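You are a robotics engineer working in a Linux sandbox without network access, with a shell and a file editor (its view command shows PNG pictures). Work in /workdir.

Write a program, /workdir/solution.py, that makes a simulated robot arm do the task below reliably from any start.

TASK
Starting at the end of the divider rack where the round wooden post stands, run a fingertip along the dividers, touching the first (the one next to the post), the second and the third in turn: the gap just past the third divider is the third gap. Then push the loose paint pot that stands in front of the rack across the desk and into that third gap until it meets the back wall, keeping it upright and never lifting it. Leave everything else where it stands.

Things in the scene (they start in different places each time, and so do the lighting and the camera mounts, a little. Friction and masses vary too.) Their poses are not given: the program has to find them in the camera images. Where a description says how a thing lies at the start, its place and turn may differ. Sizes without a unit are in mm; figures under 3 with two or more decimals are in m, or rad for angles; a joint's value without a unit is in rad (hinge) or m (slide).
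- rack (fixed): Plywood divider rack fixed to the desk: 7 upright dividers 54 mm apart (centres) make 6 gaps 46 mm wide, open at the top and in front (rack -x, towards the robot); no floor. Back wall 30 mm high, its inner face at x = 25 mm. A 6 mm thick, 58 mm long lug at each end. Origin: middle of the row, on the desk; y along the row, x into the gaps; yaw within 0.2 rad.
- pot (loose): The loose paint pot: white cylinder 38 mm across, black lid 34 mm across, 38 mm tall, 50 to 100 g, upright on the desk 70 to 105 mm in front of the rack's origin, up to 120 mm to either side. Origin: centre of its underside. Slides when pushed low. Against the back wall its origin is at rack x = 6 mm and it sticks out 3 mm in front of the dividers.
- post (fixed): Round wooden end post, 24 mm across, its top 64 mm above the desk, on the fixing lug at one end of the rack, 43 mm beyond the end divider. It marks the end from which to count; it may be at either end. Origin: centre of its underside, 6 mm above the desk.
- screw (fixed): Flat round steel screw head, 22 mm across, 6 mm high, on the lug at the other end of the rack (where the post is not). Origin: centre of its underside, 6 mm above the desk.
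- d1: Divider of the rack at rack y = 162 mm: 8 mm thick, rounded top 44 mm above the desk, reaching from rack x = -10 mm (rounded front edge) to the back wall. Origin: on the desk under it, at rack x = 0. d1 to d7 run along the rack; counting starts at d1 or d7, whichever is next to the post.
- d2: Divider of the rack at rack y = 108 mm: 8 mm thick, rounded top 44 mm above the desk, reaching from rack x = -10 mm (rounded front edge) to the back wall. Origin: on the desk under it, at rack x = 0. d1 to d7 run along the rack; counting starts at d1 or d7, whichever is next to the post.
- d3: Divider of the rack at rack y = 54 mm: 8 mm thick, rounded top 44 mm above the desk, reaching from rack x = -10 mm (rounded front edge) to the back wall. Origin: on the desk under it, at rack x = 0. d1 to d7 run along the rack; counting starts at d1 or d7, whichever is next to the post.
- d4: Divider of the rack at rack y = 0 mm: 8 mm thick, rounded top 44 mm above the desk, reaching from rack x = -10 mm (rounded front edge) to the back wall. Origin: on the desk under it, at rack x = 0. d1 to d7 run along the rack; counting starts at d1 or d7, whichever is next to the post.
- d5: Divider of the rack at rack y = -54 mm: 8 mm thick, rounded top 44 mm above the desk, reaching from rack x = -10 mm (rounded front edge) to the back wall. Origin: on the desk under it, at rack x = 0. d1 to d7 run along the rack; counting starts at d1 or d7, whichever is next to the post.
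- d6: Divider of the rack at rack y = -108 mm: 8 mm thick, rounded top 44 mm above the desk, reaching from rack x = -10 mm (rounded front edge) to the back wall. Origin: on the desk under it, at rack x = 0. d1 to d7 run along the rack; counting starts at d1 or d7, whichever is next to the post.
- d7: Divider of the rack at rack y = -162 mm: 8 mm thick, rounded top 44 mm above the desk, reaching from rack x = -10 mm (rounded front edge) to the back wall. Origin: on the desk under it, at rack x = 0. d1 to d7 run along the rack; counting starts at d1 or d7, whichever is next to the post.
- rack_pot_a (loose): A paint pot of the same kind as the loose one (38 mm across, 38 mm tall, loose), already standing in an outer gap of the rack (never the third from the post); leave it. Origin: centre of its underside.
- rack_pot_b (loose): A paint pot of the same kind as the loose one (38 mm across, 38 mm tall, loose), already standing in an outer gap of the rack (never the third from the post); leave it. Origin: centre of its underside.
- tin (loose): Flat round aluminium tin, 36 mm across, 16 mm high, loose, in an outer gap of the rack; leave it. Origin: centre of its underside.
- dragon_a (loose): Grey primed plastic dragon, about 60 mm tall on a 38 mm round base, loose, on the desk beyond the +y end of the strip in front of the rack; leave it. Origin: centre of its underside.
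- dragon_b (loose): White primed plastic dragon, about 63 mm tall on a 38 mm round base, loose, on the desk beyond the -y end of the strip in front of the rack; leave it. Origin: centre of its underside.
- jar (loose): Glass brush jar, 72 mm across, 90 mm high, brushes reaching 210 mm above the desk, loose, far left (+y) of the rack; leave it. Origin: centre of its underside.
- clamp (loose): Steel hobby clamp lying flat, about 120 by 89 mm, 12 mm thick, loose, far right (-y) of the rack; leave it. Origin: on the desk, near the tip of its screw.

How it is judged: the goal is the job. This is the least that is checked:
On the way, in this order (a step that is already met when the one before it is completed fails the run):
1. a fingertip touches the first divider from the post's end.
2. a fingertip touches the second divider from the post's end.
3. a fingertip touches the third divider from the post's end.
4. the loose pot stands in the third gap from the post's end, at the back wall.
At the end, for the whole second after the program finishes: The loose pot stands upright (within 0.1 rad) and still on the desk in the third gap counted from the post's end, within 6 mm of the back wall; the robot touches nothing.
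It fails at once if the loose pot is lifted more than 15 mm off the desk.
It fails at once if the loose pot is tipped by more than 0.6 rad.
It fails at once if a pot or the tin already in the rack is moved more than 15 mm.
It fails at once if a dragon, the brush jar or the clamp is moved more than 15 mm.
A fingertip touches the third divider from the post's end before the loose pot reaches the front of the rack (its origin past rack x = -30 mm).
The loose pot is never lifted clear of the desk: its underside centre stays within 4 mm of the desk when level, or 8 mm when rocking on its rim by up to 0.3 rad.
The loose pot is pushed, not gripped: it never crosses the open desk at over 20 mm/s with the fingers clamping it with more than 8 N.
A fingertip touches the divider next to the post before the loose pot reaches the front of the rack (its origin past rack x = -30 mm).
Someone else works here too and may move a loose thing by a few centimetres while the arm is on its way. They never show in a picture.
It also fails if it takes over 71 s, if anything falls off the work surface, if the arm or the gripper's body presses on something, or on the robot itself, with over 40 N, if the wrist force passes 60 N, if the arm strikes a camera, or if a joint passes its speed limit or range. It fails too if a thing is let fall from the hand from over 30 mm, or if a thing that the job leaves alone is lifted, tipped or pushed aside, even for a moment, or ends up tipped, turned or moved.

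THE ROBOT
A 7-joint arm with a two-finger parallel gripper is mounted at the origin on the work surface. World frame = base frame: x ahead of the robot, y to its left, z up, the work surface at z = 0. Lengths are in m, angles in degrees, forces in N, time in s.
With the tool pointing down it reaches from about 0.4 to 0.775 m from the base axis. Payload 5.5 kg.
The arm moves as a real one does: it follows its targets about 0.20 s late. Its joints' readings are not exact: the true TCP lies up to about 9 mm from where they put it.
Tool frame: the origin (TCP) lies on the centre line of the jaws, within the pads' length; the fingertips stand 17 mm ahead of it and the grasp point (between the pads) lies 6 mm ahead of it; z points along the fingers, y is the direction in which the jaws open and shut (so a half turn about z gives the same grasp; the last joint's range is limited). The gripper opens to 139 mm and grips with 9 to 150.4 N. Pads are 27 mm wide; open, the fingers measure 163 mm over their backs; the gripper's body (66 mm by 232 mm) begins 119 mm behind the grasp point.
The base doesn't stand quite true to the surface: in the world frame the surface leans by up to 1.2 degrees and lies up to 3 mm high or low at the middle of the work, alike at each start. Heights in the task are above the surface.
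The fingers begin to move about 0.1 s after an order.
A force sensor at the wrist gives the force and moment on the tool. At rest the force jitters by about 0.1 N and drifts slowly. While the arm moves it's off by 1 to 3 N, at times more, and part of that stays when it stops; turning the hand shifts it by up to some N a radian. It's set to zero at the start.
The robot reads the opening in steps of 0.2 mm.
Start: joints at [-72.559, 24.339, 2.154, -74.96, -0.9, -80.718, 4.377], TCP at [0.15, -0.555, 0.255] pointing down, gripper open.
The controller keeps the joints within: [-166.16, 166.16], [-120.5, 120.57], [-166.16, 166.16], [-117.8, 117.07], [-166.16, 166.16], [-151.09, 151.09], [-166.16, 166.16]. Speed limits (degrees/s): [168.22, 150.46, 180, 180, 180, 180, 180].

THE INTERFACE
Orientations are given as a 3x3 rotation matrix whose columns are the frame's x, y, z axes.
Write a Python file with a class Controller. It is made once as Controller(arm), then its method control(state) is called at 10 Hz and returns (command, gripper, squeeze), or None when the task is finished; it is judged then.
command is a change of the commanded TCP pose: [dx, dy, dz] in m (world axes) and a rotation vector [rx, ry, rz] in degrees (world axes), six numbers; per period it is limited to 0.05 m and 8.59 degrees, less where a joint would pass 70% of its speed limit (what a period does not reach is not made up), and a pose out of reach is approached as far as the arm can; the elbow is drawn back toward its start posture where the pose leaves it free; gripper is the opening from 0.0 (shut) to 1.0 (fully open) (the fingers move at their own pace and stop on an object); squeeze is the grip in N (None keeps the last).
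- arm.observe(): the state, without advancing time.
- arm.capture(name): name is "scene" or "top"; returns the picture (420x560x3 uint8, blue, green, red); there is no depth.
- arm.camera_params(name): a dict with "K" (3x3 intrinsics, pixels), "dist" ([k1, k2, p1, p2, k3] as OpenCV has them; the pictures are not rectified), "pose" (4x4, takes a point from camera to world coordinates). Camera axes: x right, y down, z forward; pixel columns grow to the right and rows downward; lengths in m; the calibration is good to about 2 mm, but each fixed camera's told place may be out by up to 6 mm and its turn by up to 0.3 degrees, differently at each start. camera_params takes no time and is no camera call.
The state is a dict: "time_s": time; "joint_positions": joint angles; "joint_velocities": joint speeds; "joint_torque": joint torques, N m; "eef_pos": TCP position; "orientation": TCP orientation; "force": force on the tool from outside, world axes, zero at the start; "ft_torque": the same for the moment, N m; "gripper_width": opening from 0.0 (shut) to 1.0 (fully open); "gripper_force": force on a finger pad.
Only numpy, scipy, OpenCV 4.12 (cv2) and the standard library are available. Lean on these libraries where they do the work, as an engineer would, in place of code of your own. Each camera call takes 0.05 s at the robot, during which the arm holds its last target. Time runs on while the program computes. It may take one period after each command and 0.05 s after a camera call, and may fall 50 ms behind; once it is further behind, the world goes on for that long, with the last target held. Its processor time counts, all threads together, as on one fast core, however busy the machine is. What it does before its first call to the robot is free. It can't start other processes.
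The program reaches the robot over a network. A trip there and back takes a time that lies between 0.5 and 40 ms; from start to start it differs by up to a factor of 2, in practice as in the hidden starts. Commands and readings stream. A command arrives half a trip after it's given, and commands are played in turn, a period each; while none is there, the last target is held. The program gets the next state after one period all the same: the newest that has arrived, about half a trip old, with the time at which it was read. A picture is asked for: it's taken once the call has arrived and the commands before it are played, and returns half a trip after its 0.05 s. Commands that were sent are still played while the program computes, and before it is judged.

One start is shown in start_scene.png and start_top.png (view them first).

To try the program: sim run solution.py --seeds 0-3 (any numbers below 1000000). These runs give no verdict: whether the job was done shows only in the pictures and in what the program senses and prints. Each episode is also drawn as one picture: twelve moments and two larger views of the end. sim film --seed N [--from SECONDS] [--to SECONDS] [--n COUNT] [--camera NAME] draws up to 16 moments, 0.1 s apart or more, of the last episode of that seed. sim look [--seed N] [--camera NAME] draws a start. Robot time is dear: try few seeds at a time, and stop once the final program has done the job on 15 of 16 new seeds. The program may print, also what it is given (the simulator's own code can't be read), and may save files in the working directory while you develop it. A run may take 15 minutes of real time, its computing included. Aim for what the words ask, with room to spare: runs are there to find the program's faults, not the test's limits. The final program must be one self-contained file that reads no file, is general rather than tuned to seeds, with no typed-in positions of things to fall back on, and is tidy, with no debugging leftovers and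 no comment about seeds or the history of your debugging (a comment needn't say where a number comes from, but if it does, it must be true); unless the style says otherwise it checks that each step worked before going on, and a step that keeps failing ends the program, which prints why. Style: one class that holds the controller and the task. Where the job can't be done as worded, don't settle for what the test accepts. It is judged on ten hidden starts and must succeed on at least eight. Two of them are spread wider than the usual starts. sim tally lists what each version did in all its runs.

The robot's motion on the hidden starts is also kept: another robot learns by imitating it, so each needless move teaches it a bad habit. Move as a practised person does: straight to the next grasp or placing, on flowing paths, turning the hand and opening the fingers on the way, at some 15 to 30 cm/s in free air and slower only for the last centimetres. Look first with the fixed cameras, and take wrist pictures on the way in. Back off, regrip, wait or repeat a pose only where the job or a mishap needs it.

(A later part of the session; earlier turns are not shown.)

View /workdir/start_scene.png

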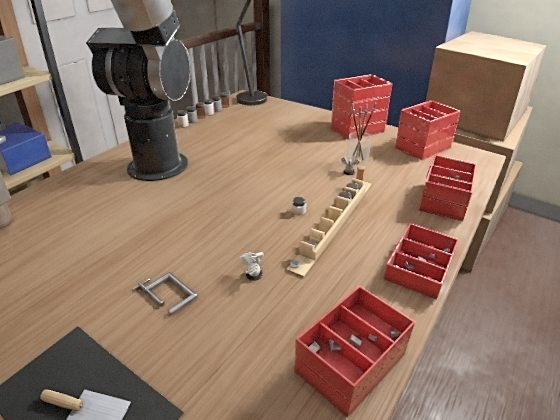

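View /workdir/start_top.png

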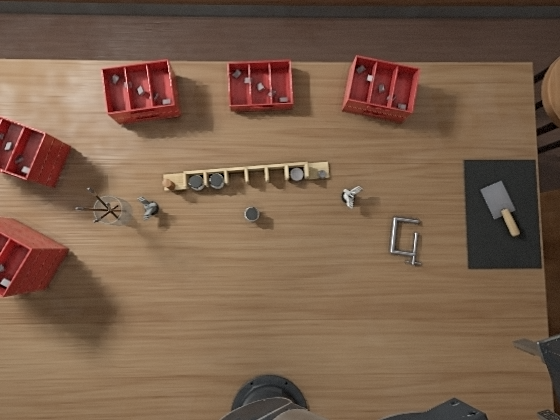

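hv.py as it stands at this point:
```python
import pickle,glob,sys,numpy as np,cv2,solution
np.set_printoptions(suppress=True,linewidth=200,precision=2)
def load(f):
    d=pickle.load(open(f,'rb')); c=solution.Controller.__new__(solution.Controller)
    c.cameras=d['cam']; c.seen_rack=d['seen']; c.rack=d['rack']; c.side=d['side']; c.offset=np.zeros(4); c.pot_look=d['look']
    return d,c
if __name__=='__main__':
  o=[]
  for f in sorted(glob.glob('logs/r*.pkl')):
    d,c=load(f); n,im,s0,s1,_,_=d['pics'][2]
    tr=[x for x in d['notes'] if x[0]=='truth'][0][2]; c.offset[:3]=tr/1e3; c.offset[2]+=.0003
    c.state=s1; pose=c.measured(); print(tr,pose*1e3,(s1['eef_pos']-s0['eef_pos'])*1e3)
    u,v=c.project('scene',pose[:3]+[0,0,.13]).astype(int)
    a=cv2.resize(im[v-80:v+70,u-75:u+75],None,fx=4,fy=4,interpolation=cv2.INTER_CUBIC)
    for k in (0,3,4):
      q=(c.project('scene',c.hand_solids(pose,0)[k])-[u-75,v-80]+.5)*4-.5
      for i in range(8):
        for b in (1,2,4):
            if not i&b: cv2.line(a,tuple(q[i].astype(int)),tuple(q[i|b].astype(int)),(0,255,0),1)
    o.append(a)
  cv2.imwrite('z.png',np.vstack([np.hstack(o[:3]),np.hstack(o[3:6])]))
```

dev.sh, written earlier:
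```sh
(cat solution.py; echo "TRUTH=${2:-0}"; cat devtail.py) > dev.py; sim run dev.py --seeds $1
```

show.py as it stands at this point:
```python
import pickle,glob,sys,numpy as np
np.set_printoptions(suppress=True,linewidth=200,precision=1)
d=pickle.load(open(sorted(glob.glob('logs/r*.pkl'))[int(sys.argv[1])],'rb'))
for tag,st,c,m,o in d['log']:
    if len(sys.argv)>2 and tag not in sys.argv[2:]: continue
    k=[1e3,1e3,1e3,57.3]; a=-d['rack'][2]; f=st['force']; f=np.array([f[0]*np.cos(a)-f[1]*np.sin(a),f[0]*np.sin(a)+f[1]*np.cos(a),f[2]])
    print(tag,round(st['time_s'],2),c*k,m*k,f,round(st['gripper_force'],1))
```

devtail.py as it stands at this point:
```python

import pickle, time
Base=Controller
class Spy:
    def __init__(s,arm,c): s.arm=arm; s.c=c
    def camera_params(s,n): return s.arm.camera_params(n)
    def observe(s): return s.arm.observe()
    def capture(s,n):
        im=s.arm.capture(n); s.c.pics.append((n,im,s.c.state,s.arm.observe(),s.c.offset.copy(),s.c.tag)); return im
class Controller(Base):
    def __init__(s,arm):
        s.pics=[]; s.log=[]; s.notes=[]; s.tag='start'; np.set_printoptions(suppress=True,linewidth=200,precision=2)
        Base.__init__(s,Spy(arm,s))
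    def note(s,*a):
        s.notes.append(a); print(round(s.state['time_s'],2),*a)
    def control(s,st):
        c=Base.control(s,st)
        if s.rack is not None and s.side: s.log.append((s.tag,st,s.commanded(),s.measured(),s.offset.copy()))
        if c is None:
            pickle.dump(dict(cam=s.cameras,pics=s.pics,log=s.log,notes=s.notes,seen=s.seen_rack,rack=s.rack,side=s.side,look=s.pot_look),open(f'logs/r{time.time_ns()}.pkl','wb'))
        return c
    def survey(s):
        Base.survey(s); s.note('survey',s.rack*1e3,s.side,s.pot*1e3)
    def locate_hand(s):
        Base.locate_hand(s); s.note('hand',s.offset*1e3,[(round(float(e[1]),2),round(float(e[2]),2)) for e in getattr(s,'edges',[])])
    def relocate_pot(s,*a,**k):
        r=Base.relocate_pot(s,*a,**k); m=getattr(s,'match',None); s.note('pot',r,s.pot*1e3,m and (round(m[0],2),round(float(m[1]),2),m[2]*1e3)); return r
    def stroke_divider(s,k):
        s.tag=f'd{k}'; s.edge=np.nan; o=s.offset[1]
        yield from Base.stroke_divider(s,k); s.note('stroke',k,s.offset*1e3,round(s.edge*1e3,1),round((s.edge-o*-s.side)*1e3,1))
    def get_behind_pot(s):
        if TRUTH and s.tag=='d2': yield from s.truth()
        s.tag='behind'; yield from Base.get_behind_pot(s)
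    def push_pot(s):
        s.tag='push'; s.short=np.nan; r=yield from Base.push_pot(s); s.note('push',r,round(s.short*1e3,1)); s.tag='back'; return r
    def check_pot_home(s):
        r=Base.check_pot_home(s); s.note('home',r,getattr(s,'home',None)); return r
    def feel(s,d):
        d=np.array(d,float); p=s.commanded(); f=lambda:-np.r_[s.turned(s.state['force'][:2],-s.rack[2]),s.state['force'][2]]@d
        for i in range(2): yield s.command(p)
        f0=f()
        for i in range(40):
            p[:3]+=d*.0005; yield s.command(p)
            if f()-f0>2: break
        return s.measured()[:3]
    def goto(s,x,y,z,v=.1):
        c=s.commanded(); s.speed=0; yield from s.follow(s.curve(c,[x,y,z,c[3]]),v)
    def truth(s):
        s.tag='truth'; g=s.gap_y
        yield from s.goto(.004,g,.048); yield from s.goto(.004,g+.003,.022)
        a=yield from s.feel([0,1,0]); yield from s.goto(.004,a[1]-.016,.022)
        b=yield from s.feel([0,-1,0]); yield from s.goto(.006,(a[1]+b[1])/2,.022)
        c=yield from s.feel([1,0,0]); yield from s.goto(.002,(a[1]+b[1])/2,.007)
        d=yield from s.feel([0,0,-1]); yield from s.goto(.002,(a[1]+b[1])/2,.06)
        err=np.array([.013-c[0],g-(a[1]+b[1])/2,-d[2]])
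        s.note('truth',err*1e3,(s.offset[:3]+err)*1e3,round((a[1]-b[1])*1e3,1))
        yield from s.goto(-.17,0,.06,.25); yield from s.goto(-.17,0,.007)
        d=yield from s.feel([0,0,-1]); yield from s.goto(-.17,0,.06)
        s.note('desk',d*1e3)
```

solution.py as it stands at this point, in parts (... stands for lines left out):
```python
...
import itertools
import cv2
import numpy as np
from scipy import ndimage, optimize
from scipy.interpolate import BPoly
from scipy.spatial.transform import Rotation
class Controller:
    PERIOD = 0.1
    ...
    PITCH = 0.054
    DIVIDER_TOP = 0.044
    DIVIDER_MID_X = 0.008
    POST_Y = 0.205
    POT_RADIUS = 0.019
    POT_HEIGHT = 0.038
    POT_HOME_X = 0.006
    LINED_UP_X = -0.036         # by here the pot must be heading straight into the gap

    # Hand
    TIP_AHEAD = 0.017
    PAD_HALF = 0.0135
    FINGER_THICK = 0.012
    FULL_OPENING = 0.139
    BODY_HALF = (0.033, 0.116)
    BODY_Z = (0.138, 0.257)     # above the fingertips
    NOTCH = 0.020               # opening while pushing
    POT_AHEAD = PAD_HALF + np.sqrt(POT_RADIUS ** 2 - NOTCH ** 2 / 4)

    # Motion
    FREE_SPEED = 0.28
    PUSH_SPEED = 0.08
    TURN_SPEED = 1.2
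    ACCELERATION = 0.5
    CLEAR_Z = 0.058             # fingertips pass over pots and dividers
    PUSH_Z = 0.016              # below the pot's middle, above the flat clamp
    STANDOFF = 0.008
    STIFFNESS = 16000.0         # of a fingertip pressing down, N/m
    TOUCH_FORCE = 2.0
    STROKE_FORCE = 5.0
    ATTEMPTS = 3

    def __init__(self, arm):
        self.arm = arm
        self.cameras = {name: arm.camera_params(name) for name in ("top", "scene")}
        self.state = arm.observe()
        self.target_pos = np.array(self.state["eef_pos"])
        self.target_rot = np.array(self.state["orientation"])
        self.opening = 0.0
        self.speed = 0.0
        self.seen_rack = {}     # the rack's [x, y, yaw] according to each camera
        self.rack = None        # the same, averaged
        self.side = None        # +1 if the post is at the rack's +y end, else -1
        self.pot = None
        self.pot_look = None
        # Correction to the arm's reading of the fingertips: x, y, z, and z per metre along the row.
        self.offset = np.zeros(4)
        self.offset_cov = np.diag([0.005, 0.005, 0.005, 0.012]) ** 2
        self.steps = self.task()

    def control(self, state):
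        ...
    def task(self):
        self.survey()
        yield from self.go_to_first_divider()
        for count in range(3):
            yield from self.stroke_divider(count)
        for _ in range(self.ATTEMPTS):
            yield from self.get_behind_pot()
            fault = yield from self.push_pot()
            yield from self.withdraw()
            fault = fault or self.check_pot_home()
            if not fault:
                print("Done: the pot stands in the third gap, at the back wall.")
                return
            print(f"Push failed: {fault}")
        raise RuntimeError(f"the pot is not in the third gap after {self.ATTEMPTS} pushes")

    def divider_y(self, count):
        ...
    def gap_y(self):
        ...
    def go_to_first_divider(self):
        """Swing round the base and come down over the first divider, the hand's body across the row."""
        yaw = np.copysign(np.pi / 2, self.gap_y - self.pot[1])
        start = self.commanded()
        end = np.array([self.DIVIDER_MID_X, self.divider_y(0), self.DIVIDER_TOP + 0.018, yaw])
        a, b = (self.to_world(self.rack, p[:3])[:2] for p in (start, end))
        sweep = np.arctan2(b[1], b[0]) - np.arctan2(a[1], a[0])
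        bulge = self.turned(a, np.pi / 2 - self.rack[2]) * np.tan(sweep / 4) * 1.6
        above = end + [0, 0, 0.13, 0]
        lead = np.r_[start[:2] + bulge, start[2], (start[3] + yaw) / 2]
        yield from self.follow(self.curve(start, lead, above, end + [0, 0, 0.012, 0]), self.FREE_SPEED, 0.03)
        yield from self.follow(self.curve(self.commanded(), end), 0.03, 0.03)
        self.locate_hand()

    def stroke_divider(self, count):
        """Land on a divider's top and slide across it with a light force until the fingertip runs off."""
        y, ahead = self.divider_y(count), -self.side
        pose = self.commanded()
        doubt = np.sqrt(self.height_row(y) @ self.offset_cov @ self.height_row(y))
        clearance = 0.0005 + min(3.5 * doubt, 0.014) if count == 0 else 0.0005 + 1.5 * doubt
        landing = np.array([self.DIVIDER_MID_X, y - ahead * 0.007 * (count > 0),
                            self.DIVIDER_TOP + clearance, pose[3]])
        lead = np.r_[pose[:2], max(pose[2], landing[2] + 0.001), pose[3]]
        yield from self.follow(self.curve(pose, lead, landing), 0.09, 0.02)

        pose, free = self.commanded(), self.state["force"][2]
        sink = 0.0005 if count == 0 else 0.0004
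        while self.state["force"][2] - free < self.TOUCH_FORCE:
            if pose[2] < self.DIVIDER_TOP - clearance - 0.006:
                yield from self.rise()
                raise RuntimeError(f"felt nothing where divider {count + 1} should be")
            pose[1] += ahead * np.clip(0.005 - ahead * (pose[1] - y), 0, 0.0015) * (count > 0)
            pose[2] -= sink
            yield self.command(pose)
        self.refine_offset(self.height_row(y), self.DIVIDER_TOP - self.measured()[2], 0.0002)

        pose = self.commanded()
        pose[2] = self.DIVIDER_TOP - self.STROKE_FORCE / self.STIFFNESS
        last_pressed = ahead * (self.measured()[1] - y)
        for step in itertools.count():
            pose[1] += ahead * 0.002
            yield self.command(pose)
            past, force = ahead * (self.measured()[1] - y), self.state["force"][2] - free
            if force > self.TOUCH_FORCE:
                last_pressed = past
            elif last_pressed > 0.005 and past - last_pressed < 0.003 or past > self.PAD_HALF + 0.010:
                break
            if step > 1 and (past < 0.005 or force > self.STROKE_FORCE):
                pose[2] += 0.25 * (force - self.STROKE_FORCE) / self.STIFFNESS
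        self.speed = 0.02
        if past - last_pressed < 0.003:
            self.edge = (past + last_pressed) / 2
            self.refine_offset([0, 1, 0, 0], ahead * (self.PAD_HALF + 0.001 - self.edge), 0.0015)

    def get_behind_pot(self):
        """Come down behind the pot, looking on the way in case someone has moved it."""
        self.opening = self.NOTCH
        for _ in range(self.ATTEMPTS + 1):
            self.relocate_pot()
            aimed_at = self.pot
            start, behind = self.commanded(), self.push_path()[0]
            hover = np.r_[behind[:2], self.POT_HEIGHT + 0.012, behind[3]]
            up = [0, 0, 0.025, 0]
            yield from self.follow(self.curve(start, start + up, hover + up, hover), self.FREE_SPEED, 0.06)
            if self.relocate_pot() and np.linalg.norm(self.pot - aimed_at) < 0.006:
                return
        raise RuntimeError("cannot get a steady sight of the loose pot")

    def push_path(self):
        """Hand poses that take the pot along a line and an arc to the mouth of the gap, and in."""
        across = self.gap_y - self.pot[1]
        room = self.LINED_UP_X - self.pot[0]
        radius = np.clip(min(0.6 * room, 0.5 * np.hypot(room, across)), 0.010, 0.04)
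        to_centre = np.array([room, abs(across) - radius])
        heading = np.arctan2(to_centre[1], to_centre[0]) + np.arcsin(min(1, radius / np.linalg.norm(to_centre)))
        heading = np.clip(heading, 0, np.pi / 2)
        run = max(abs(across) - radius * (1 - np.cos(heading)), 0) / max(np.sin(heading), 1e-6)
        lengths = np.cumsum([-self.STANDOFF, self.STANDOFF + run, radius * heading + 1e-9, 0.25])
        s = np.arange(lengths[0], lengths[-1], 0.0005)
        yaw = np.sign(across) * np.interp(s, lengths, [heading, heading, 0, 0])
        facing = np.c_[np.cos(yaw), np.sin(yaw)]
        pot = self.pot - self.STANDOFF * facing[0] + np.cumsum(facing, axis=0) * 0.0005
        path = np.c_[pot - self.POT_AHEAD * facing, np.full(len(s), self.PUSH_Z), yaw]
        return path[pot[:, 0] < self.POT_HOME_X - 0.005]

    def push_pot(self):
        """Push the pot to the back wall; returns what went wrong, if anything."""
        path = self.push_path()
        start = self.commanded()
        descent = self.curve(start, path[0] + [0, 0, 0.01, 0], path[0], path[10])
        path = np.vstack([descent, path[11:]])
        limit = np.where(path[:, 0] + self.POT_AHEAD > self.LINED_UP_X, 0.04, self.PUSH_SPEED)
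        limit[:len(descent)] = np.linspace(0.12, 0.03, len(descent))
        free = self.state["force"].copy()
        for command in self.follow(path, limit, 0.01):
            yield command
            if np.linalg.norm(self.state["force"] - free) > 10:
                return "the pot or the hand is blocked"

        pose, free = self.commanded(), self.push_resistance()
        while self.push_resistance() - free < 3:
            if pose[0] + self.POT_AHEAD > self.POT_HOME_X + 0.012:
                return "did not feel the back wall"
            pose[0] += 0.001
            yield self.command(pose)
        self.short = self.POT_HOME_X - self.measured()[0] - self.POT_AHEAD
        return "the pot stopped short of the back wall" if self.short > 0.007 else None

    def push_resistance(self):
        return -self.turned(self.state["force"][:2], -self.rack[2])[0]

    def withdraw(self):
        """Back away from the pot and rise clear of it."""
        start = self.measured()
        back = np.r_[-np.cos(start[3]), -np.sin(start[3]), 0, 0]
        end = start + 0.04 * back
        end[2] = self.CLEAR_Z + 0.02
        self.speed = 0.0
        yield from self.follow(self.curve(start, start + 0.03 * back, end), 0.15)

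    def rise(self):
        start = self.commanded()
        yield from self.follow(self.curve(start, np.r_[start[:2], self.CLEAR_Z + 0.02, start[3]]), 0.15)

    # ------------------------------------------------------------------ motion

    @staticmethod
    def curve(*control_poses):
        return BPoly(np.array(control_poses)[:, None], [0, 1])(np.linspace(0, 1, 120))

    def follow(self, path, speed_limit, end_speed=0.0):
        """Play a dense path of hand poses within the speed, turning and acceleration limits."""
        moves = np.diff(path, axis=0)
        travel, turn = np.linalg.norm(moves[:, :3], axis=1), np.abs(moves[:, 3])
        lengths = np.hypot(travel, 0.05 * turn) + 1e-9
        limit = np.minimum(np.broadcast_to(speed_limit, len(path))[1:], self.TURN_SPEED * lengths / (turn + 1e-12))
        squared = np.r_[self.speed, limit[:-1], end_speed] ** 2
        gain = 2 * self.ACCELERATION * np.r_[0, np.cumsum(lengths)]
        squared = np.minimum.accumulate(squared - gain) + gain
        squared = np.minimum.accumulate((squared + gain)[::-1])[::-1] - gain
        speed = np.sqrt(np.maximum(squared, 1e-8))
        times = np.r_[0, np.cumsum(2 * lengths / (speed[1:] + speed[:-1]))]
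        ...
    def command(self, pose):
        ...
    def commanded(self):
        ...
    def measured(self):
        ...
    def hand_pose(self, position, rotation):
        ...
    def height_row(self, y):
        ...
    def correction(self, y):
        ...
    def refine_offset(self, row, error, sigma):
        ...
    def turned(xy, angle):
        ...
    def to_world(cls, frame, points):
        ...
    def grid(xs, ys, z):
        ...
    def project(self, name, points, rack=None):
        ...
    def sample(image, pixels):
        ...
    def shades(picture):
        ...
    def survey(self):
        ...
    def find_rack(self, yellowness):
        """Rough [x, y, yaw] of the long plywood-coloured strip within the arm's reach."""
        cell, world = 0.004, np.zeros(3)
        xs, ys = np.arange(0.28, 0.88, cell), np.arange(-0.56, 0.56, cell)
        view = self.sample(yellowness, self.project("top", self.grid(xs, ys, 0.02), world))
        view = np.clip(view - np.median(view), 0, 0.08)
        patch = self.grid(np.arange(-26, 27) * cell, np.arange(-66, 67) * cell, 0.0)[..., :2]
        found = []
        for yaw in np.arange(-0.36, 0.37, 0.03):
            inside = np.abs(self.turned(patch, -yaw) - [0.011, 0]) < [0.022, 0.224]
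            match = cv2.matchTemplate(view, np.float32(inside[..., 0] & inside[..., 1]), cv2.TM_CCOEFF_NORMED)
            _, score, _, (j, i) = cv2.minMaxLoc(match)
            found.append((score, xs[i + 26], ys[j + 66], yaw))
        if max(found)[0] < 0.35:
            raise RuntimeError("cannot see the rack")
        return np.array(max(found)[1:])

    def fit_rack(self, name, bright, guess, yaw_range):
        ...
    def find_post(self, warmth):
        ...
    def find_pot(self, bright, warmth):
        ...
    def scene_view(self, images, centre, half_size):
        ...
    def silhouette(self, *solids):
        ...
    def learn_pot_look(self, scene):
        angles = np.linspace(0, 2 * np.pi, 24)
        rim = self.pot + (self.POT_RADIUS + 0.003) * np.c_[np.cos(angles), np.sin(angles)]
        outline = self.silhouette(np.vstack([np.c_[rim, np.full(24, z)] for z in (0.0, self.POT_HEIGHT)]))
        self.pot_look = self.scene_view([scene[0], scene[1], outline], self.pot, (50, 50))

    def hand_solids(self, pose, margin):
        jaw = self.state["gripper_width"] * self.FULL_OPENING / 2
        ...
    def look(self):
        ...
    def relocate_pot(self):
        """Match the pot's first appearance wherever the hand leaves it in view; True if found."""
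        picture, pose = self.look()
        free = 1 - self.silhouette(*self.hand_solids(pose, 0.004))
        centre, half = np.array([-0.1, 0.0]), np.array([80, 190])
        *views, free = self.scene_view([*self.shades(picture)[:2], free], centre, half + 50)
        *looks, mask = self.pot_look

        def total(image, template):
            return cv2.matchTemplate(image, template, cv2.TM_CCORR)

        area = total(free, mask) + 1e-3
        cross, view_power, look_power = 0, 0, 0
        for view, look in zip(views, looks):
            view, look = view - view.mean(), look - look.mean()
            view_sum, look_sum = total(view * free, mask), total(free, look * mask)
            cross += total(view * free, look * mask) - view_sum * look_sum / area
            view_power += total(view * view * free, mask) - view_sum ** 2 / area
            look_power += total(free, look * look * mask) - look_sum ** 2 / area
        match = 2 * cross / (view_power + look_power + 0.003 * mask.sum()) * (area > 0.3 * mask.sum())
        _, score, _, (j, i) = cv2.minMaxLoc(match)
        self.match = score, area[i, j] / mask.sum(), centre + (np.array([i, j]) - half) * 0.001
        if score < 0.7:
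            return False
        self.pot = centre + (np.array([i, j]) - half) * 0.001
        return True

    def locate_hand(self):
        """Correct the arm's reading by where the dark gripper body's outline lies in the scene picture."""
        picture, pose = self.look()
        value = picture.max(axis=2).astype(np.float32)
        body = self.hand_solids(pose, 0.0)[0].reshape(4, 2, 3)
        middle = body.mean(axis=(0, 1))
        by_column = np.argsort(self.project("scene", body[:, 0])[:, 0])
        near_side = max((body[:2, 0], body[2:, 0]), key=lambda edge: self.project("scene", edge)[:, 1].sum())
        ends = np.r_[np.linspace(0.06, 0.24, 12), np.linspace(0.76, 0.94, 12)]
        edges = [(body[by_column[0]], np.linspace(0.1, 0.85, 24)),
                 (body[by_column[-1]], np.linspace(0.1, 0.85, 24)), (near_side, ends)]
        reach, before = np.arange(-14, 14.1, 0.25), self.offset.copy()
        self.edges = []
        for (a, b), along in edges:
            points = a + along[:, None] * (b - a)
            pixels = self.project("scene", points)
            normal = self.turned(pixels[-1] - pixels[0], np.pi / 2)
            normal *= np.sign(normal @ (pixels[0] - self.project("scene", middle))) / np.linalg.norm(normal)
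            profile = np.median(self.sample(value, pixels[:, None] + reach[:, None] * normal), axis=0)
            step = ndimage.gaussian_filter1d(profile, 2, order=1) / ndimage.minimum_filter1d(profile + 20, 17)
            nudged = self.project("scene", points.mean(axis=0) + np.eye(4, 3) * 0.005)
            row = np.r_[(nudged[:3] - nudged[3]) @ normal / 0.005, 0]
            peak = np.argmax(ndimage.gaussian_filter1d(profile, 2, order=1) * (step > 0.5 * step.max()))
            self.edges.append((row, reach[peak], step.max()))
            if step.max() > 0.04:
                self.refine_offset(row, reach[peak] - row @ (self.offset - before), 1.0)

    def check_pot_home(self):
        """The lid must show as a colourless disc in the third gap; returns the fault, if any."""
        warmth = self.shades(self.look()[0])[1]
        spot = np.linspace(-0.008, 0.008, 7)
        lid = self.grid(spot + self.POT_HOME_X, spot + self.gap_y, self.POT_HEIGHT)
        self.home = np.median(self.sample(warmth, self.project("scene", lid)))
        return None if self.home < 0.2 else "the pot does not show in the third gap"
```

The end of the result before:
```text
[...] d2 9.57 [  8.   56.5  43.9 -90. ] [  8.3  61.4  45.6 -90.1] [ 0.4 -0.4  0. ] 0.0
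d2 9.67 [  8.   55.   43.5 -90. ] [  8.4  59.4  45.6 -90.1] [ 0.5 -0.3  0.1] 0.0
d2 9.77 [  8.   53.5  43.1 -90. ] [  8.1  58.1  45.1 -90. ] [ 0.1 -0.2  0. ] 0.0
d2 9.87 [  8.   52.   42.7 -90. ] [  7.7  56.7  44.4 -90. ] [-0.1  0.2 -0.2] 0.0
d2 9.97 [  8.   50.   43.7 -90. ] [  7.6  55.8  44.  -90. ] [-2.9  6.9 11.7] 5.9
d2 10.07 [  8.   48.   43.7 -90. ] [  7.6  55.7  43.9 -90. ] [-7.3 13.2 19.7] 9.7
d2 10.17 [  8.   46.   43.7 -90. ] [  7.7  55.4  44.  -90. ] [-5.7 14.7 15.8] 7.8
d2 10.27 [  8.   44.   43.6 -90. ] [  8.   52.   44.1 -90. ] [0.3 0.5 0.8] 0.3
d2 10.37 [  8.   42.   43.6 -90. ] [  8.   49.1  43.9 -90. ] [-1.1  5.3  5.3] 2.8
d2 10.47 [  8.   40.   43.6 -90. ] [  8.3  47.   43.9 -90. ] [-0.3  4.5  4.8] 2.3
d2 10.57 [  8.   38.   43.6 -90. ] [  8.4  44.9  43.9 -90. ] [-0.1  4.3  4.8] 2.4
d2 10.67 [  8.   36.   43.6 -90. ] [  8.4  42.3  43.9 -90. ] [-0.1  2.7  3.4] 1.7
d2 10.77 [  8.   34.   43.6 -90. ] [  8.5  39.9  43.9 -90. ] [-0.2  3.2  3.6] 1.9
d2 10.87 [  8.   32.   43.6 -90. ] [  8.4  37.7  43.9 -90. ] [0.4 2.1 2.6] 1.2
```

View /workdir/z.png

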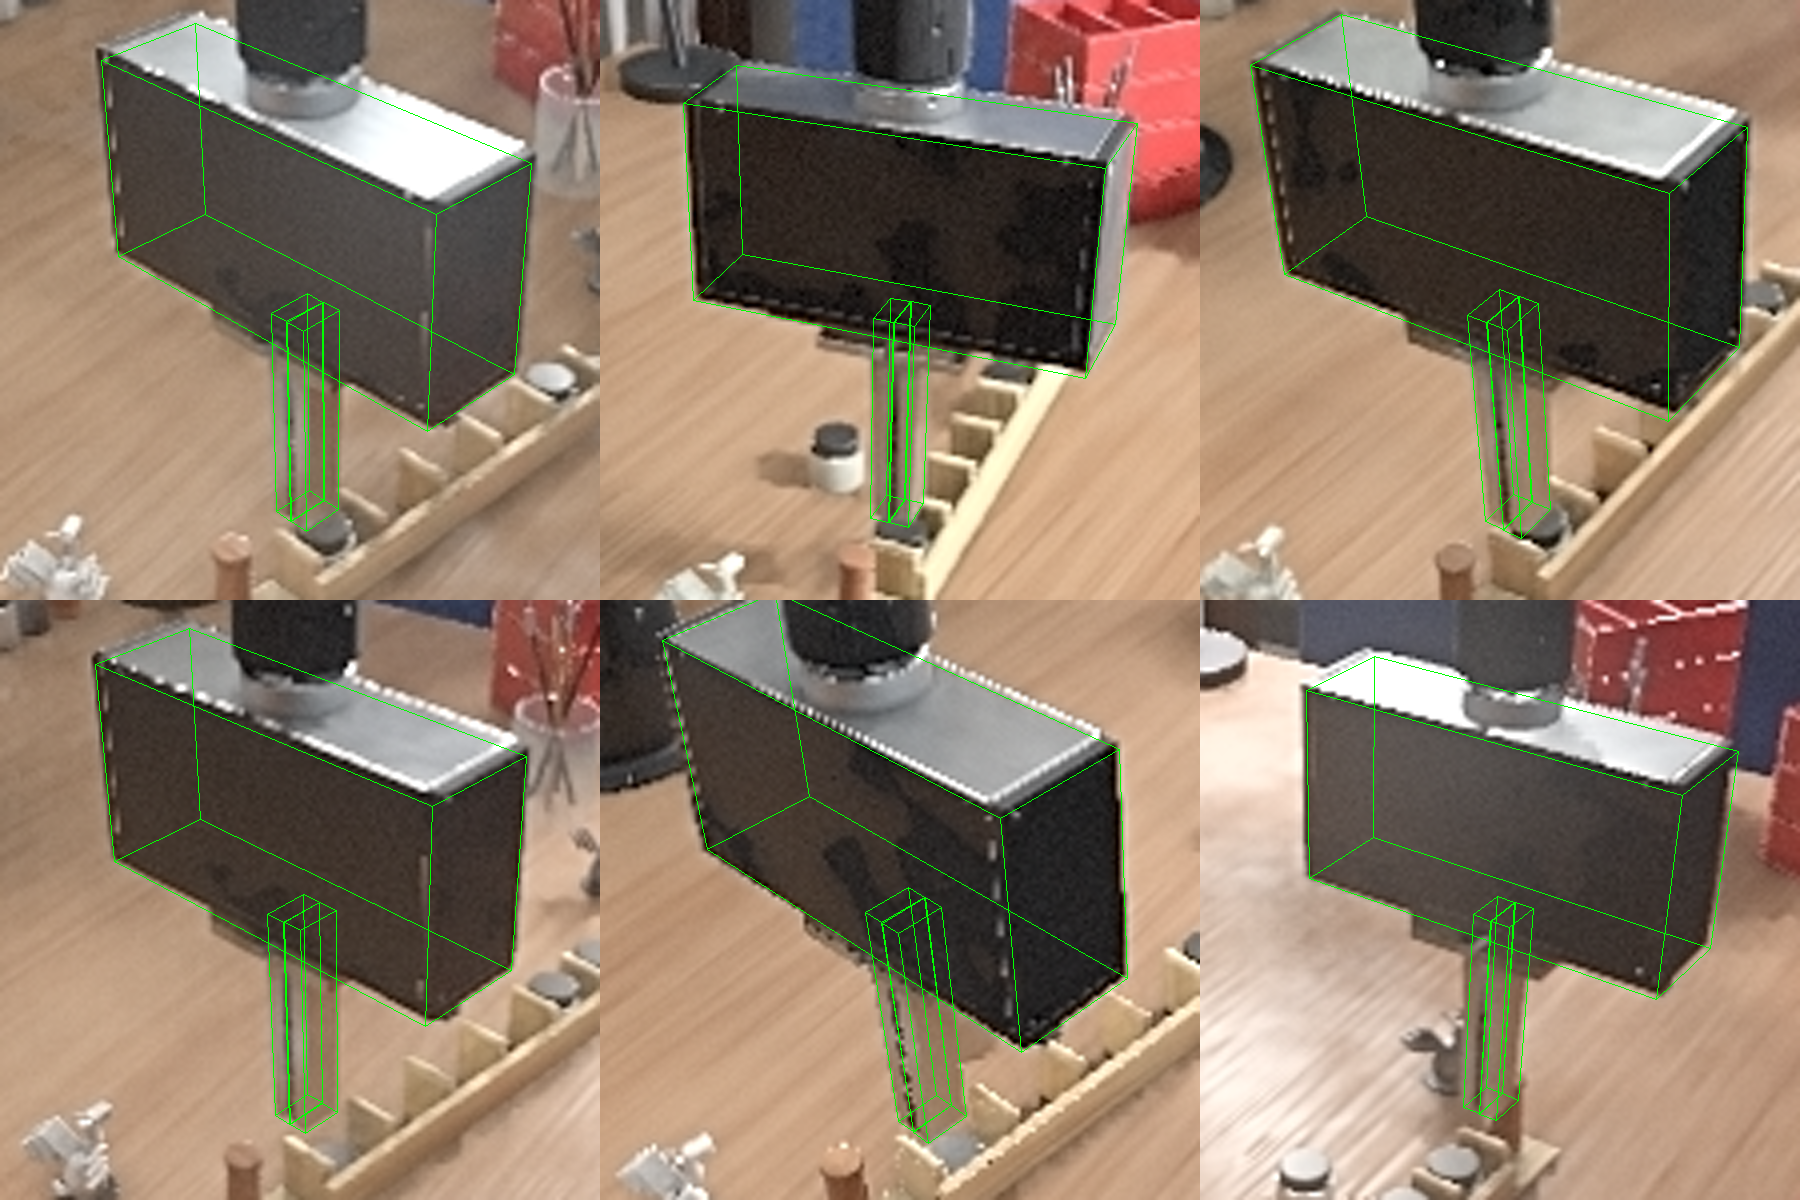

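```bash
cd /workdir; python3 - <<'E'
s=open('solution.py').read()
def swap(name,nxt,new):
    global s
    a=s.index(f"    def {name}("); b=s.index(nxt,a+10) if nxt else len(s)
    s=s[:a]+new+s[b:]
swap("locate_hand","    def check_pot_home",'''    def locate_hand(self):
        """Correct the arm's reading by where the edges of the gripper's body lie in the scene picture."""
        picture, pose = self.look()
        colours = np.sqrt(picture.astype(np.float32))
        body = self.hand_solids(pose, 0.0)[0].reshape(4, 2, 3)
        corners = self.project("scene", body[:, 0])
        left, near, right = body[[corners[:, 0].argmin(), corners[:, 1].argmax(), corners[:, 0].argmax()]]
        whole = np.linspace(0.1, 0.85, 24)
        beside_jaws = np.r_[np.linspace(0.05, 0.24, 12), np.linspace(0.76, 0.95, 12)]
        edges = [(*left, whole), (*right, whole), (left[0], near[0], beside_jaws), (near[0], right[0], whole),
                 (*near, whole)]
        reach = np.arange(-18, 18.1, 0.25)
        rows, contrasts = [], []
        for a, b, along in edges:
            points = a + along[:, None] * (b - a)
            pixels = self.project("scene", points)
            normal = self.turned(pixels[-1] - pixels[0], np.pi / 2) / np.linalg.norm(pixels[-1] - pixels[0])
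            profiles = self.sample(colours, pixels[:, None] + reach[:, None] * normal)
            steps = np.median(ndimage.gaussian_filter1d(profiles, 2, axis=1, order=1), axis=0)
            contrasts.append(np.linalg.norm(steps, axis=1))
            nudged = self.project("scene", points.mean(axis=0) + np.eye(4, 3) * 0.005)
            rows.append(np.r_[(nudged[:3] - nudged[3]) @ normal / 0.005, 0])

        # All edges vote for one shift of the body; then each outer edge near it gives a measurement.
        span = np.arange(-0.03, 0.03, 0.001)
        shifts = self.grid(span, span, 0.0).reshape(-1, 3)[:, [0, 2, 1, 2]]
        expected = np.array(rows) @ shifts.T
        votes = sum(np.interp(e, reach, np.tanh(c / 0.4), 0, 0) for e, c in zip(expected, contrasts))
        self.edges = [(0, votes.max(), 0)]
        if votes.max() < 2:
            raise RuntimeError("cannot make out the gripper in the scene picture")
        for row, contrast, at in zip(rows[:4], contrasts, expected[:, votes.argmax()]):
            peak = np.argmax(contrast * (np.abs(reach - at) < 1.5))
            self.edges.append((row, reach[peak], contrast[peak]))
            if contrast[peak] > 0.2:
                self.refine_offset(row, reach[peak] - row @ self.offset, 1.0)

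''')
swap("check_pot_home",None,'''    def warmth_at_lid(self, warmth, spot):
        span = np.linspace(-0.008, 0.008, 7)
        lid = self.grid(spot[0] + span, spot[1] + span, self.POT_HEIGHT)
        return np.median(self.sample(warmth, self.project("scene", lid)))

    def check_pot_home(self):
        """The colourless lid must show in the third gap; returns the fault, if any."""
        warmth = self.warmth_at_lid(self.shades(self.look()[0])[1], (self.POT_HOME_X, self.gap_y))
        self.home = warmth, self.lid_threshold
        return None if warmth < self.lid_threshold else "the pot does not show in the third gap"
''')
s=s.replace('''        self.pot_look = self.scene_view([scene[0], scene[1], outline], self.pot, (50, 50))
''','''        self.pot_look = self.scene_view([scene[0], scene[1], outline], self.pot, (50, 50))
        self.lid_threshold = np.mean([self.warmth_at_lid(scene[1], spot)
                                      for spot in (self.pot, (self.POT_HOME_X, self.gap_y))])
''')
s=s.replace("        self.pot_look = None\n","        self.pot_look = None\n        self.lid_threshold = None\n")
s=s.replace("np.diag([0.005, 0.005, 0.005, 0.012])","np.diag([0.006, 0.006, 0.004, 0.012])")
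open('solution.py','w').write(s)
E
cat > he.py <<'E'
from hv import *
for f in sorted(glob.glob('logs/r*.pkl')):
    d,c=load(f); n,im,s0,s1,_,_=d['pics'][2]
    tr=[x for x in d['notes'] if x[0]=='truth']
    if not tr: continue
    tr=tr[0][2]+[0,0,.3]
    class A:
        def capture(s,n): return im
        def observe(s): return s1
    c.arm=A(); c.state=s0; c.offset_cov=np.diag([0.006, 0.006, 0.004, 0.012])**2
    c.locate_hand(); a=c.offset[:3]*1e3-tr; sd=np.sqrt(np.diag(c.offset_cov))[:3]*1e3
    z=[x for x in d['notes'] if x[0]=='stroke'][0][2][2]
    c.refine_offset([0,0,1,0],z/1e3-c.offset[2],.0002)
    print(tr,'pre',a,sd,'post',c.offset[:3]*1e3-tr,round(c.edges[0][1],2),'res',np.array([e[1]-e[0][:3]@tr/1e3 for e in c.edges[1:]]),np.array([e[2] for e in c.edges[1:]]))
print(np.sqrt(np.diag(c.offset_cov))[:3]*1e3)
E
python3 he.py
```

```text
[-1.66 10.09 -3.35] pre [ 4.04 -4.49  5.69] [2.78 2.94 2.96] post [-0.01 -0.23 -0.11] 4.09 res [-0.83  0.53 -0.93 -0.22] [1.01 0.83 1.09 1.12]
[-1.33 10.86 -2.72] pre [ 1.35 -3.3   5.39] [1.73 4.09 2.76] post [-0.46  2.01  0.04] 3.74 res [ 0.69  0.11 -1.56 -0.86] [2.22 0.29 1.43 0.42]
[ 1.59  4.5  -4.63] pre [ 0.86 -0.7   4.13] [2.27 3.03 2.94] post [-1.43  2.46  0.04] 3.99 res [ 0.51 -0.18 -1.43 -0.6 ] [1.26 1.83 1.11 1.09]
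[-7.6   7.68 -3.66] pre [ 4.49 -4.81  6.61] [2.78 3.02 2.91] post [-0.17  0.24  0.09] 4.35 res [-0.7   0.38 -1.24 -0.53] [1.2  1.59 1.06 1.39]
[ 3.13 10.55 -5.39] pre [ 3.1  -4.87  5.05] [2.95 2.81 3.24] post [-0.56 -1.47  0.01] 3.85 res [-1.41 -0.49  0.42 -0.43] [0.11 2.41 1.04 1.98]
[-0.93  7.99 -2.6 ] pre [-0.62 -4.81  4.57] [2.25 3.83 2.83] post [-2.95 -0.57  0.07] 4.01 res [-1.29 -1.21 -0.73 -1.54] [1.8  0.93 1.15 1.37]
[1.71 2.75 0.2 ]
```

```bash
cd /workdir; python3 - <<'E'
s=open('solution.py').read()
def swap(name,nxt,new):
    global s
    a=s.index(f"    def {name}("); b=s.index(nxt,a+10) if nxt else len(s)
    s=s[:a]+new+s[b:]
s=s.replace("BODY_Z = (0.138, 0.257)     # above the fingertips","BODY_Z = (0.139, 0.26)      # its visible box, above the fingertips")
s=s.replace("PUSH_Z = 0.016 ","PUSH_Z = 0.017 ").replace("STANDOFF = 0.008","STANDOFF = 0.007")
s=s.replace('''        end = np.array([self.DIVIDER_MID_X, self.divider_y(0), self.DIVIDER_TOP + 0.018, yaw])
''','''        end = np.array([self.DIVIDER_MID_X, self.divider_y(0.08), self.DIVIDER_TOP + 0.022, yaw])
''')
swap("stroke_divider","    def push_path",'''    def stroke_divider(self, count):
        """Land on a divider's top and slide across it with a light force until the fingertip runs off."""
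        y, ahead, first = self.divider_y(count), -self.side, count == 0
        pose = self.commanded()
        doubt = np.sqrt(self.height_row(y) @ self.offset_cov @ self.height_row(y))
        clearance = 0.0005 + (3.5 if first else 1.5) * doubt
        landing = np.array([self.DIVIDER_MID_X, y if first else y - ahead * 0.006,
                            self.DIVIDER_TOP + clearance, pose[3]])
        lead = np.r_[pose[:2], max(pose[2], landing[2] + 0.001), pose[3]]
        yield from self.follow(self.curve(pose, lead, landing), 0.05 if first else 0.09, 0.02)

        pose, free = self.commanded(), self.state["force"][2]
        while self.state["force"][2] - free < self.TOUCH_FORCE:
            if pose[2] < self.DIVIDER_TOP - clearance - 0.003:
                yield from self.withdraw(0.0)
                raise RuntimeError(f"felt nothing where divider {count + 1} should be")
            if not first:
                pose[1] += ahead * np.clip(0.006 - ahead * (pose[1] - y), 0, 0.0015)
            pose[2] -= 0.0005 if first else 0.0004
            yield self.command(pose)
        self.refine_offset(self.height_row(y), self.DIVIDER_TOP - self.measured()[2], 0.0002)

        pose = self.commanded()
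        pose[2] = self.DIVIDER_TOP - self.STROKE_FORCE / self.STIFFNESS
        past = last_pressed = ahead * (self.measured()[1] - y)
        for step in itertools.count():
            pose[1] += ahead * 0.002
            yield self.command(pose + [0, 0, 0.0005 * (step == 0), 0])      # first undo the arm's overrun
            past, force = ahead * (self.measured()[1] - y), self.state["force"][2] - free
            if force > 1.2:
                last_pressed = past
            elif past > self.PAD_HALF - 0.001:
                break
            if past > self.PAD_HALF + 0.012 or step > 25:
                yield from self.withdraw(0.0)
                raise RuntimeError(f"the fingertip does not run off divider {count + 1}")
            if step > 2:
                pose[2] += 0.25 * (force - self.STROKE_FORCE) / self.STIFFNESS
        self.speed = 0.02

        # The pad's rear edge left the crest within the last 2 mm step, which fixes the place along the row.
        error = ahead * (self.PAD_HALF - last_pressed - 0.001)
        self.edge = last_pressed + 0.001
        if abs(error) < 0.003 + 2 * np.sqrt(self.offset_cov[1, 1]):
            self.refine_offset([0, 1, 0, 0], error, 0.0013)

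    def get_behind_pot(self):
        """Hover behind the pot, looking on leaving and on arriving in case someone has moved it."""
        self.opening = self.NOTCH
        self.relocate_pot()
        for _ in range(self.ATTEMPTS + 1):
            aimed_at = self.pot
            start, behind = self.commanded(), self.push_path()[0]
            hover = np.r_[behind[:2], self.POT_HEIGHT + 0.012, behind[3]]
            up = [0, 0, min(0.025, 0.4 * np.linalg.norm(hover[:2] - start[:2])), 0]
            yield from self.follow(self.curve(start, start + up, hover + up, hover), self.FREE_SPEED, 0.05)
            if not self.relocate_pot():
                yield from self.step_aside()
                if not self.relocate_pot():
                    break
            elif np.linalg.norm(self.pot - aimed_at) < 0.005:
                return
        raise RuntimeError("cannot get a steady sight of the loose pot")

    def step_aside(self):
        """Take the hand out of the scene camera's view of the strip in front of the rack."""
        start = self.commanded()
        end = np.array([-0.12, self.gap_y, 0.22, 0.0])
        yield from self.follow(self.curve(start, start + [0, 0, 0.08, 0], end), self.FREE_SPEED)

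''')
swap("push_path","    # ------------------------------------------------------------------ motion",'''    def push_path(self):
        """Hand poses that take the pot along a line and an arc to the mouth of the gap, and nearly home."""
        step = 0.0005
        across = self.gap_y - self.pot[1]
        room = max(self.LINED_UP_X - self.pot[0], 0.008)
        radius = min(0.6 * room, 0.04)
        to_centre = np.array([room, abs(across) - radius])
        run = np.sqrt(to_centre @ to_centre - radius ** 2)
        slant = np.arctan2(to_centre[1], to_centre[0]) + np.arctan2(radius, run)
        lengths = np.cumsum([-self.STANDOFF, self.STANDOFF + run, radius * slant + 1e-9, 0.1])
        heading = np.sign(across) * np.interp(np.arange(lengths[0], lengths[-1], step), lengths, [slant, slant, 0, 0])
        moves = np.c_[np.cos(heading), np.sin(heading)]
        pot = self.pot - self.STANDOFF * moves[0] + step * np.cumsum(moves, axis=0)
        pot[:, 1] += (self.gap_y - pot[-1, 1]) * np.linspace(0, 1, len(pot))
        yaw = 0.88 * heading        # the notch holds with less turn, and the fingers stay further from the rack
        tips = pot - self.POT_AHEAD * np.c_[np.cos(yaw), np.sin(yaw)]
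        path = np.c_[tips, np.full(len(yaw), self.PUSH_Z), yaw]
        return path[:max(np.searchsorted(pot[:, 0], self.POT_HOME_X - 0.004), 16)]

    def pot_in_notch(self, pose):
        return pose[..., :2] + self.POT_AHEAD * np.stack([np.cos(pose[..., 3]), np.sin(pose[..., 3])], axis=-1)

    def push_pot(self):
        """Come down and push the pot to the back wall; returns what went wrong, if anything."""
        path = self.push_path()
        descent = self.curve(self.commanded(), path[0], path[0], path[0], path[8])
        pot_x = self.pot_in_notch(path[9:])[:, 0]
        limit = np.r_[np.linspace(0.12, 0.035, len(descent)),
                      np.interp(pot_x, [self.LINED_UP_X, self.LINED_UP_X + 0.01], [self.PUSH_SPEED, 0.03])]
        limit[len(descent):len(descent) + 10] = 0.035
        free, checked = self.rack_force(), self.pot[0] > self.LINED_UP_X - 0.015
        for command in self.follow(np.vstack([descent, path[9:]]), limit, 0.01):
            yield command
            force = self.rack_force() - free
            free = free + 0.2 * force
            held = self.pot_in_notch(self.measured())
            if np.linalg.norm(force) > 5:
                if held[0] > self.POT_HOME_X - 0.005:
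                    return None
                if held[0] > self.LINED_UP_X:       # caught on a divider: it pushes towards the gap's middle
                    self.offset[1] -= np.copysign(0.004, force[1])
                return "the pot or the hand is blocked"
            if not checked and self.pot_in_notch(self.commanded())[0] > self.LINED_UP_X:
                checked = True
                if self.relocate_pot() and np.linalg.norm(self.pot - self.pot_in_notch(self.measured())) > 0.016:
                    return "the pot is not in front of the fingers"

        pose = self.commanded()
        while self.rack_force()[0] - free[0] > -3:
            if pose[0] + self.POT_AHEAD > self.POT_HOME_X + 0.014:
                return "did not feel the back wall"
            pose[0] += 0.001
            yield self.command(pose)
        self.short = self.POT_HOME_X - self.pot_in_notch(self.measured())[0]
        return "the pot stopped short of the back wall" if self.short > 0.005 else None

    def rack_force(self):
        return self.to_world([0, 0, -self.rack[2]], self.state["force"])

    def withdraw(self, distance):
        """Back away along the fingers' line of sight and rise clear of pots and dividers."""
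        start = self.measured()
        back = -distance * np.r_[np.cos(start[3]), np.sin(start[3]), 0, 0]
        end = start + back
        end[2] = max(self.CLEAR_Z, start[2] + 0.01)
        self.speed = 0.0
        yield from self.follow(self.curve(start, start + back, end), 0.15)

''')
s=s.replace("yield from self.withdraw()\n","yield from self.withdraw(0.02)\n")
s=s.replace('''        centre, half = np.array([-0.1, 0.0]), np.array([80, 190])
''','''        centre, half = np.array([-0.085, 0.0]), np.array([95, 185])
''')
s=s.replace('''        _, score, _, (j, i) = cv2.minMaxLoc(match)
        self.match = score, area[i, j] / mask.sum(), centre + (np.array([i, j]) - half) * 0.001
        if score < 0.7:
            return False
        self.pot = centre + (np.array([i, j]) - half) * 0.001
''','''        spots = centre + (np.stack(np.indices(match.shape), axis=-1) - half) * 0.001
        match[(spots[..., 0] > -0.02) & (np.abs(spots[..., 1] - self.gap_y) > 0.02)] = 0    # the other gaps
        _, score, _, (j, i) = cv2.minMaxLoc(match)
        self.match = score, area[i, j] / mask.sum(), spots[i, j]
        if score < 0.7:
            return False
        self.pot = spots[i, j]
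''')
open('solution.py','w').write(s)
s=open('devtail.py').read()
s=s.replace("s.note('pot',r,s.pot*1e3,","s.note('pot',r,s.pot*1e3,s.pot_in_notch(s.measured())*1e3,")
open('devtail.py','w').write(s)
E
python3 he.py; sh dev.sh 5,7,8,9,10,11
```

```text
[-1.66 10.09 -3.35] pre [ 4.45 -5.33  5.34] [2.78 2.94 2.96] post [ 0.64 -1.32 -0.11] 4.12 res [-1.08  0.52 -0.44  0.03] [1.   0.83 1.09 1.11]
[-1.33 10.86 -2.72] pre [ 0.71 -3.18  4.86] [1.73 4.09 2.76] post [-0.92  1.61  0.04] 3.76 res [ 0.69  0.11 -1.07 -1.61] [2.23 0.31 1.65 0.48]
[ 1.59  4.5  -4.63] pre [ 1.22 -1.74  3.54] [2.27 3.03 2.94] post [-0.75  0.98  0.04] 4.0 res [ 0.26 -0.18 -0.68 -0.35] [1.23 1.83 1.13 1.08]
[-7.6   7.68 -3.66] pre [ 5.04 -5.4   5.94] [2.78 3.02 2.91] post [ 0.85 -0.86  0.08] 4.31 res [-0.7   0.38 -0.74 -0.04] [1.19 1.59 1.12 1.39]
[ 3.13 10.55 -5.39] pre [ 3.43 -5.21  4.81] [2.96 2.81 3.24] post [-0.08 -1.97  0.01] 4.13 res [-2.16 -0.5   0.67 -0.19] [0.11 2.38 1.08 1.94]
[-0.93  7.99 -2.6 ] pre [-0.37 -5.18  4.2 ] [2.25 3.83 2.82] post [-2.51 -1.28  0.07] 3.98 res [-1.29 -1.21 -0.48 -1.29] [1.78 0.95 1.16 1.36]
[1.71 2.75 0.2 ]
seed 5: ran (20.23 s, 0.08 s of it while the program computed)
  peaks (forces smoothed over 0.04 s; joint_speed as a share of its limit): {'wrist_N': 17.71, 'joint_speed': 0.37}
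  printed:
    0.0 survey [592.6  150.16 -88.85] 1 [-71.  92.]
    5.17 hand [-1.22  0.12 -0.38  0.  ] [(3.85, 0.0), (0.0, 0.94), (0.5, 0.14), (0.5, 1.19), (-0.75, 0.32)]
    9.07 stroke 0 [-2.18  3.45 -0.59  0.  ] 17.0 17.1
    10.87 stroke 1 [-2.33  4.   -0.63  6.47] 14.6 18.1
    12.67 stroke 2 [-2.27  3.77 -0.61  7.37] 12.8 16.8
    12.73 pot True [-71.  92.] [8.03 8.71] (0.98, 0.91, array([-71.,  92.]))
    13.8 pot True [-71.  92.] [-66.88  91.95] (0.94, 1.0, array([-71.,  92.]))
    16.06 pot True [-43.  23.] [-38.53  25.82] (0.8, 0.56, array([-43.,  23.]))
    18.16 push None -2.8
    18.93 home None (np.float32(0.13139197), np.float32(0.3523305))
    Done: the pot stands in the third gap, at the back wall.
seed 7: ran (17.47 s, 0.08 s of it while the program computed)
  peaks (forces smoothed over 0.04 s; joint_speed as a share of its limit): {'wrist_N': 16.97, 'joint_speed': 0.33}
  printed:
    0.0 survey [ 507.25   29.56 -109.95] -1 [-88.   0.]
    3.58 hand [1.68 2.69 0.58 0.  ] [(4.49, 0.0), (1.5, 0.96), (1.5, 1.03), (-1.25, 1.09), (0.5, 1.18)]
    6.08 stroke 0 [-3.42  9.   -4.12  0.  ] 10.3 7.6
    8.28 stroke 1 [-3.1   8.45 -4.08  7.55] 14.8 5.8
    10.38 stroke 2 [-2.59  7.56 -4.09  8.39] 16.5 8.0
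    10.46 pot True [-88.   0.] [  8.61 -64.62] (0.95, 0.99, array([-88.,   0.]))
    11.72 pot True [-88.   0.] [-84.41  -1.78] (0.94, 1.0, array([-88.,   0.]))
    13.4 pot True [-42. -26.] [-38.97 -27.27] (0.7, 0.55, array([-42., -26.]))
    15.4 push None -2.0
    16.17 home None (np.float32(0.09857347), np.float32(0.26275134))
    Done: the pot stands in the third gap, at the back wall.
seed 8: ran (20.22 s, 0.07 s of it while the program computed)
  peaks (forces smoothed over 0.04 s; joint_speed as a share of its limit): {'wrist_N': 36.31, 'joint_speed': 0.34}
  printed:
    0.0 survey [590.21  65.45 112.67] 1 [-98.  75.]
    4.86 hand [ 1.74 -1.   -3.08  0.  ] [(2.59, 0.0), (1.0, 0.29), (0.0, 0.12), (2.0, 0.81), (0.75, 0.3)]
    8.96 stroke 0 [ 2.16 -1.02 -1.21  0.  ] 15.6 14.6
    11.06 stroke 1 [ 1.89  0.28 -1.24  4.82] 16.2 15.2
    13.06 stroke 2 [ 1.92  0.19 -1.2   6.99] 13.2 13.5
    13.12 pot True [-98.  75.] [8.23 6.48] (0.96, 1.0, array([-98.,  75.]))
    14.28 pot True [-98.  75.] [-93.36  72.04] (0.95, 1.0, array([-98.,  75.]))
    16.25 pot True [-46.  29.] [-40.63  26.09] (0.77, 0.58, array([-46.,  29.]))
    18.15 push None -0.9
    18.92 home None (np.float32(0.109870456), np.float32(0.24574795))
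    Done: the pot stands in the third gap, at the back wall.
seed 9: ran (19.52 s, 0.07 s of it while the program computed)
  peaks (forces smoothed over 0.04 s; joint_speed as a share of its limit): {'wrist_N': 55.4, 'joint_speed': 0.37}
  printed:
    0.0 survey [563.55  28.04 109.76] 1 [-75. 114.]
    4.67 hand [3.71 3.64 2.47 0.  ] [(4.86, 0.0), (2.0, 1.71), (2.75, 0.74), (-1.5, 1.83), (0.0, 1.28)]
    7.97 stroke 0 [ 1.84  9.26 -1.46  0.  ] 15.3 19.0
    9.87 stroke 1 [ 1.83  9.27 -1.49  5.37] 4.7 14.0
    11.77 stroke 2 [ 1.83  9.27 -1.49  5.52] 5.5 14.7
    11.83 pot True [-75. 114.] [8.34 8.65] (0.96, 0.99, array([-75., 114.]))
    13.0 pot True [-75. 114.] [-71.13 114.19] (0.91, 1.0, array([-75., 114.]))
    15.56 pot True [-38.  24.] [-39.38  25.99] (0.84, 0.67, array([-38.,  24.]))
    17.46 push None -0.7
    18.23 home None (np.float32(0.083415255), np.float32(0.28697067))
    Done: the pot stands in the third gap, at the back wall.
seed 10: ran (17.46 s, 0.08 s of it while the program computed)
  peaks (forces smoothed over 0.04 s; joint_speed as a share of its limit): {'wrist_N': 18.03, 'joint_speed': 0.37}
  printed:
    0.0 survey [ 540.64 -101.89 -144.35] -1 [-78.  78.]
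    3.28 hand [3.67 3.17 1.09 0.  ] [(4.25, 0.0), (2.0, 0.42), (3.5, 1.11), (-1.75, 0.67), (1.0, 1.04)]
    5.68 stroke 0 [-2.47  9.01 -5.39  0.  ] 10.1 7.0
    7.58 stroke 1 [-2.78  9.51 -5.36  6.82] 12.1 3.1
    9.68 stroke 2 [-2.79  9.51 -5.39  8.8 ] 13.5 4.0
    9.75 pot False [-78.  78.] [  7.28 -65.43] (0.58, 0.46, array([-179.,   76.]))
    10.92 pot True [-78.  78.] [-72.9   75.97] (0.95, 1.0, array([-78.,  78.]))
    13.68 pot True [-41. -27.] [-40.11 -27.92] (0.78, 0.6, array([-41., -27.]))
    15.38 push None 1.0
    16.15 home None (np.float32(0.10388596), np.float32(0.2345288))
    Done: the pot stands in the third gap, at the back wall.
seed 11: ran (20.22 s, 0.07 s of it while the program computed)
  peaks (forces smoothed over 0.04 s; joint_speed as a share of its limit): {'wrist_N': 19.59, 'joint_speed': 0.34}
  printed:
    0.0 survey [ 602.79  -46.44 -187.39] 1 [-95. -88.]
    4.56 hand [-5.58 -0.03  0.91  0.  ] [(4.62, 0.0), (-1.5, 2.2), (-3.0, 1.19), (-0.5, 1.52), (-2.25, 1.22)]
    8.06 stroke 0 [-7.78  3.99 -1.65  0.  ] 15.4 15.4
    9.96 stroke 1 [-7.94  4.37 -1.7  10.  ] 14.3 18.3
    11.96 stroke 2 [-8.13  4.84 -1.72  9.23] 15.0 19.4
    12.02 pot True [-95. -88.] [ 7.56 65.55] (0.88, 1.0, array([-95., -88.]))
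    13.28 pot True [-94. -89.] [-90.02 -86.1 ] (0.89, 0.76, array([-94., -89.]))
    16.25 pot True [-42.  26.] [-39.16  27.47] (0.87, 0.61, array([-42.,  26.]))
    18.15 push None -0.8
    18.92 home None (np.float32(0.05695199), np.float32(0.22730257))
    Done: the pot stands in the third gap, at the back wall.
seed 5 drawn, picture: /workdir/pics/film_26_5.png
seed 7 drawn, picture: /workdir/pics/film_26_7.png
seed 8 drawn, picture: /workdir/pics/film_26_8.png
seed 9 drawn, picture: /workdir/pics/film_26_9.png
seed 10 drawn, picture: /workdir/pics/film_26_10.png
seed 11 drawn, picture: /workdir/pics/film_26_11.png
6 run
```

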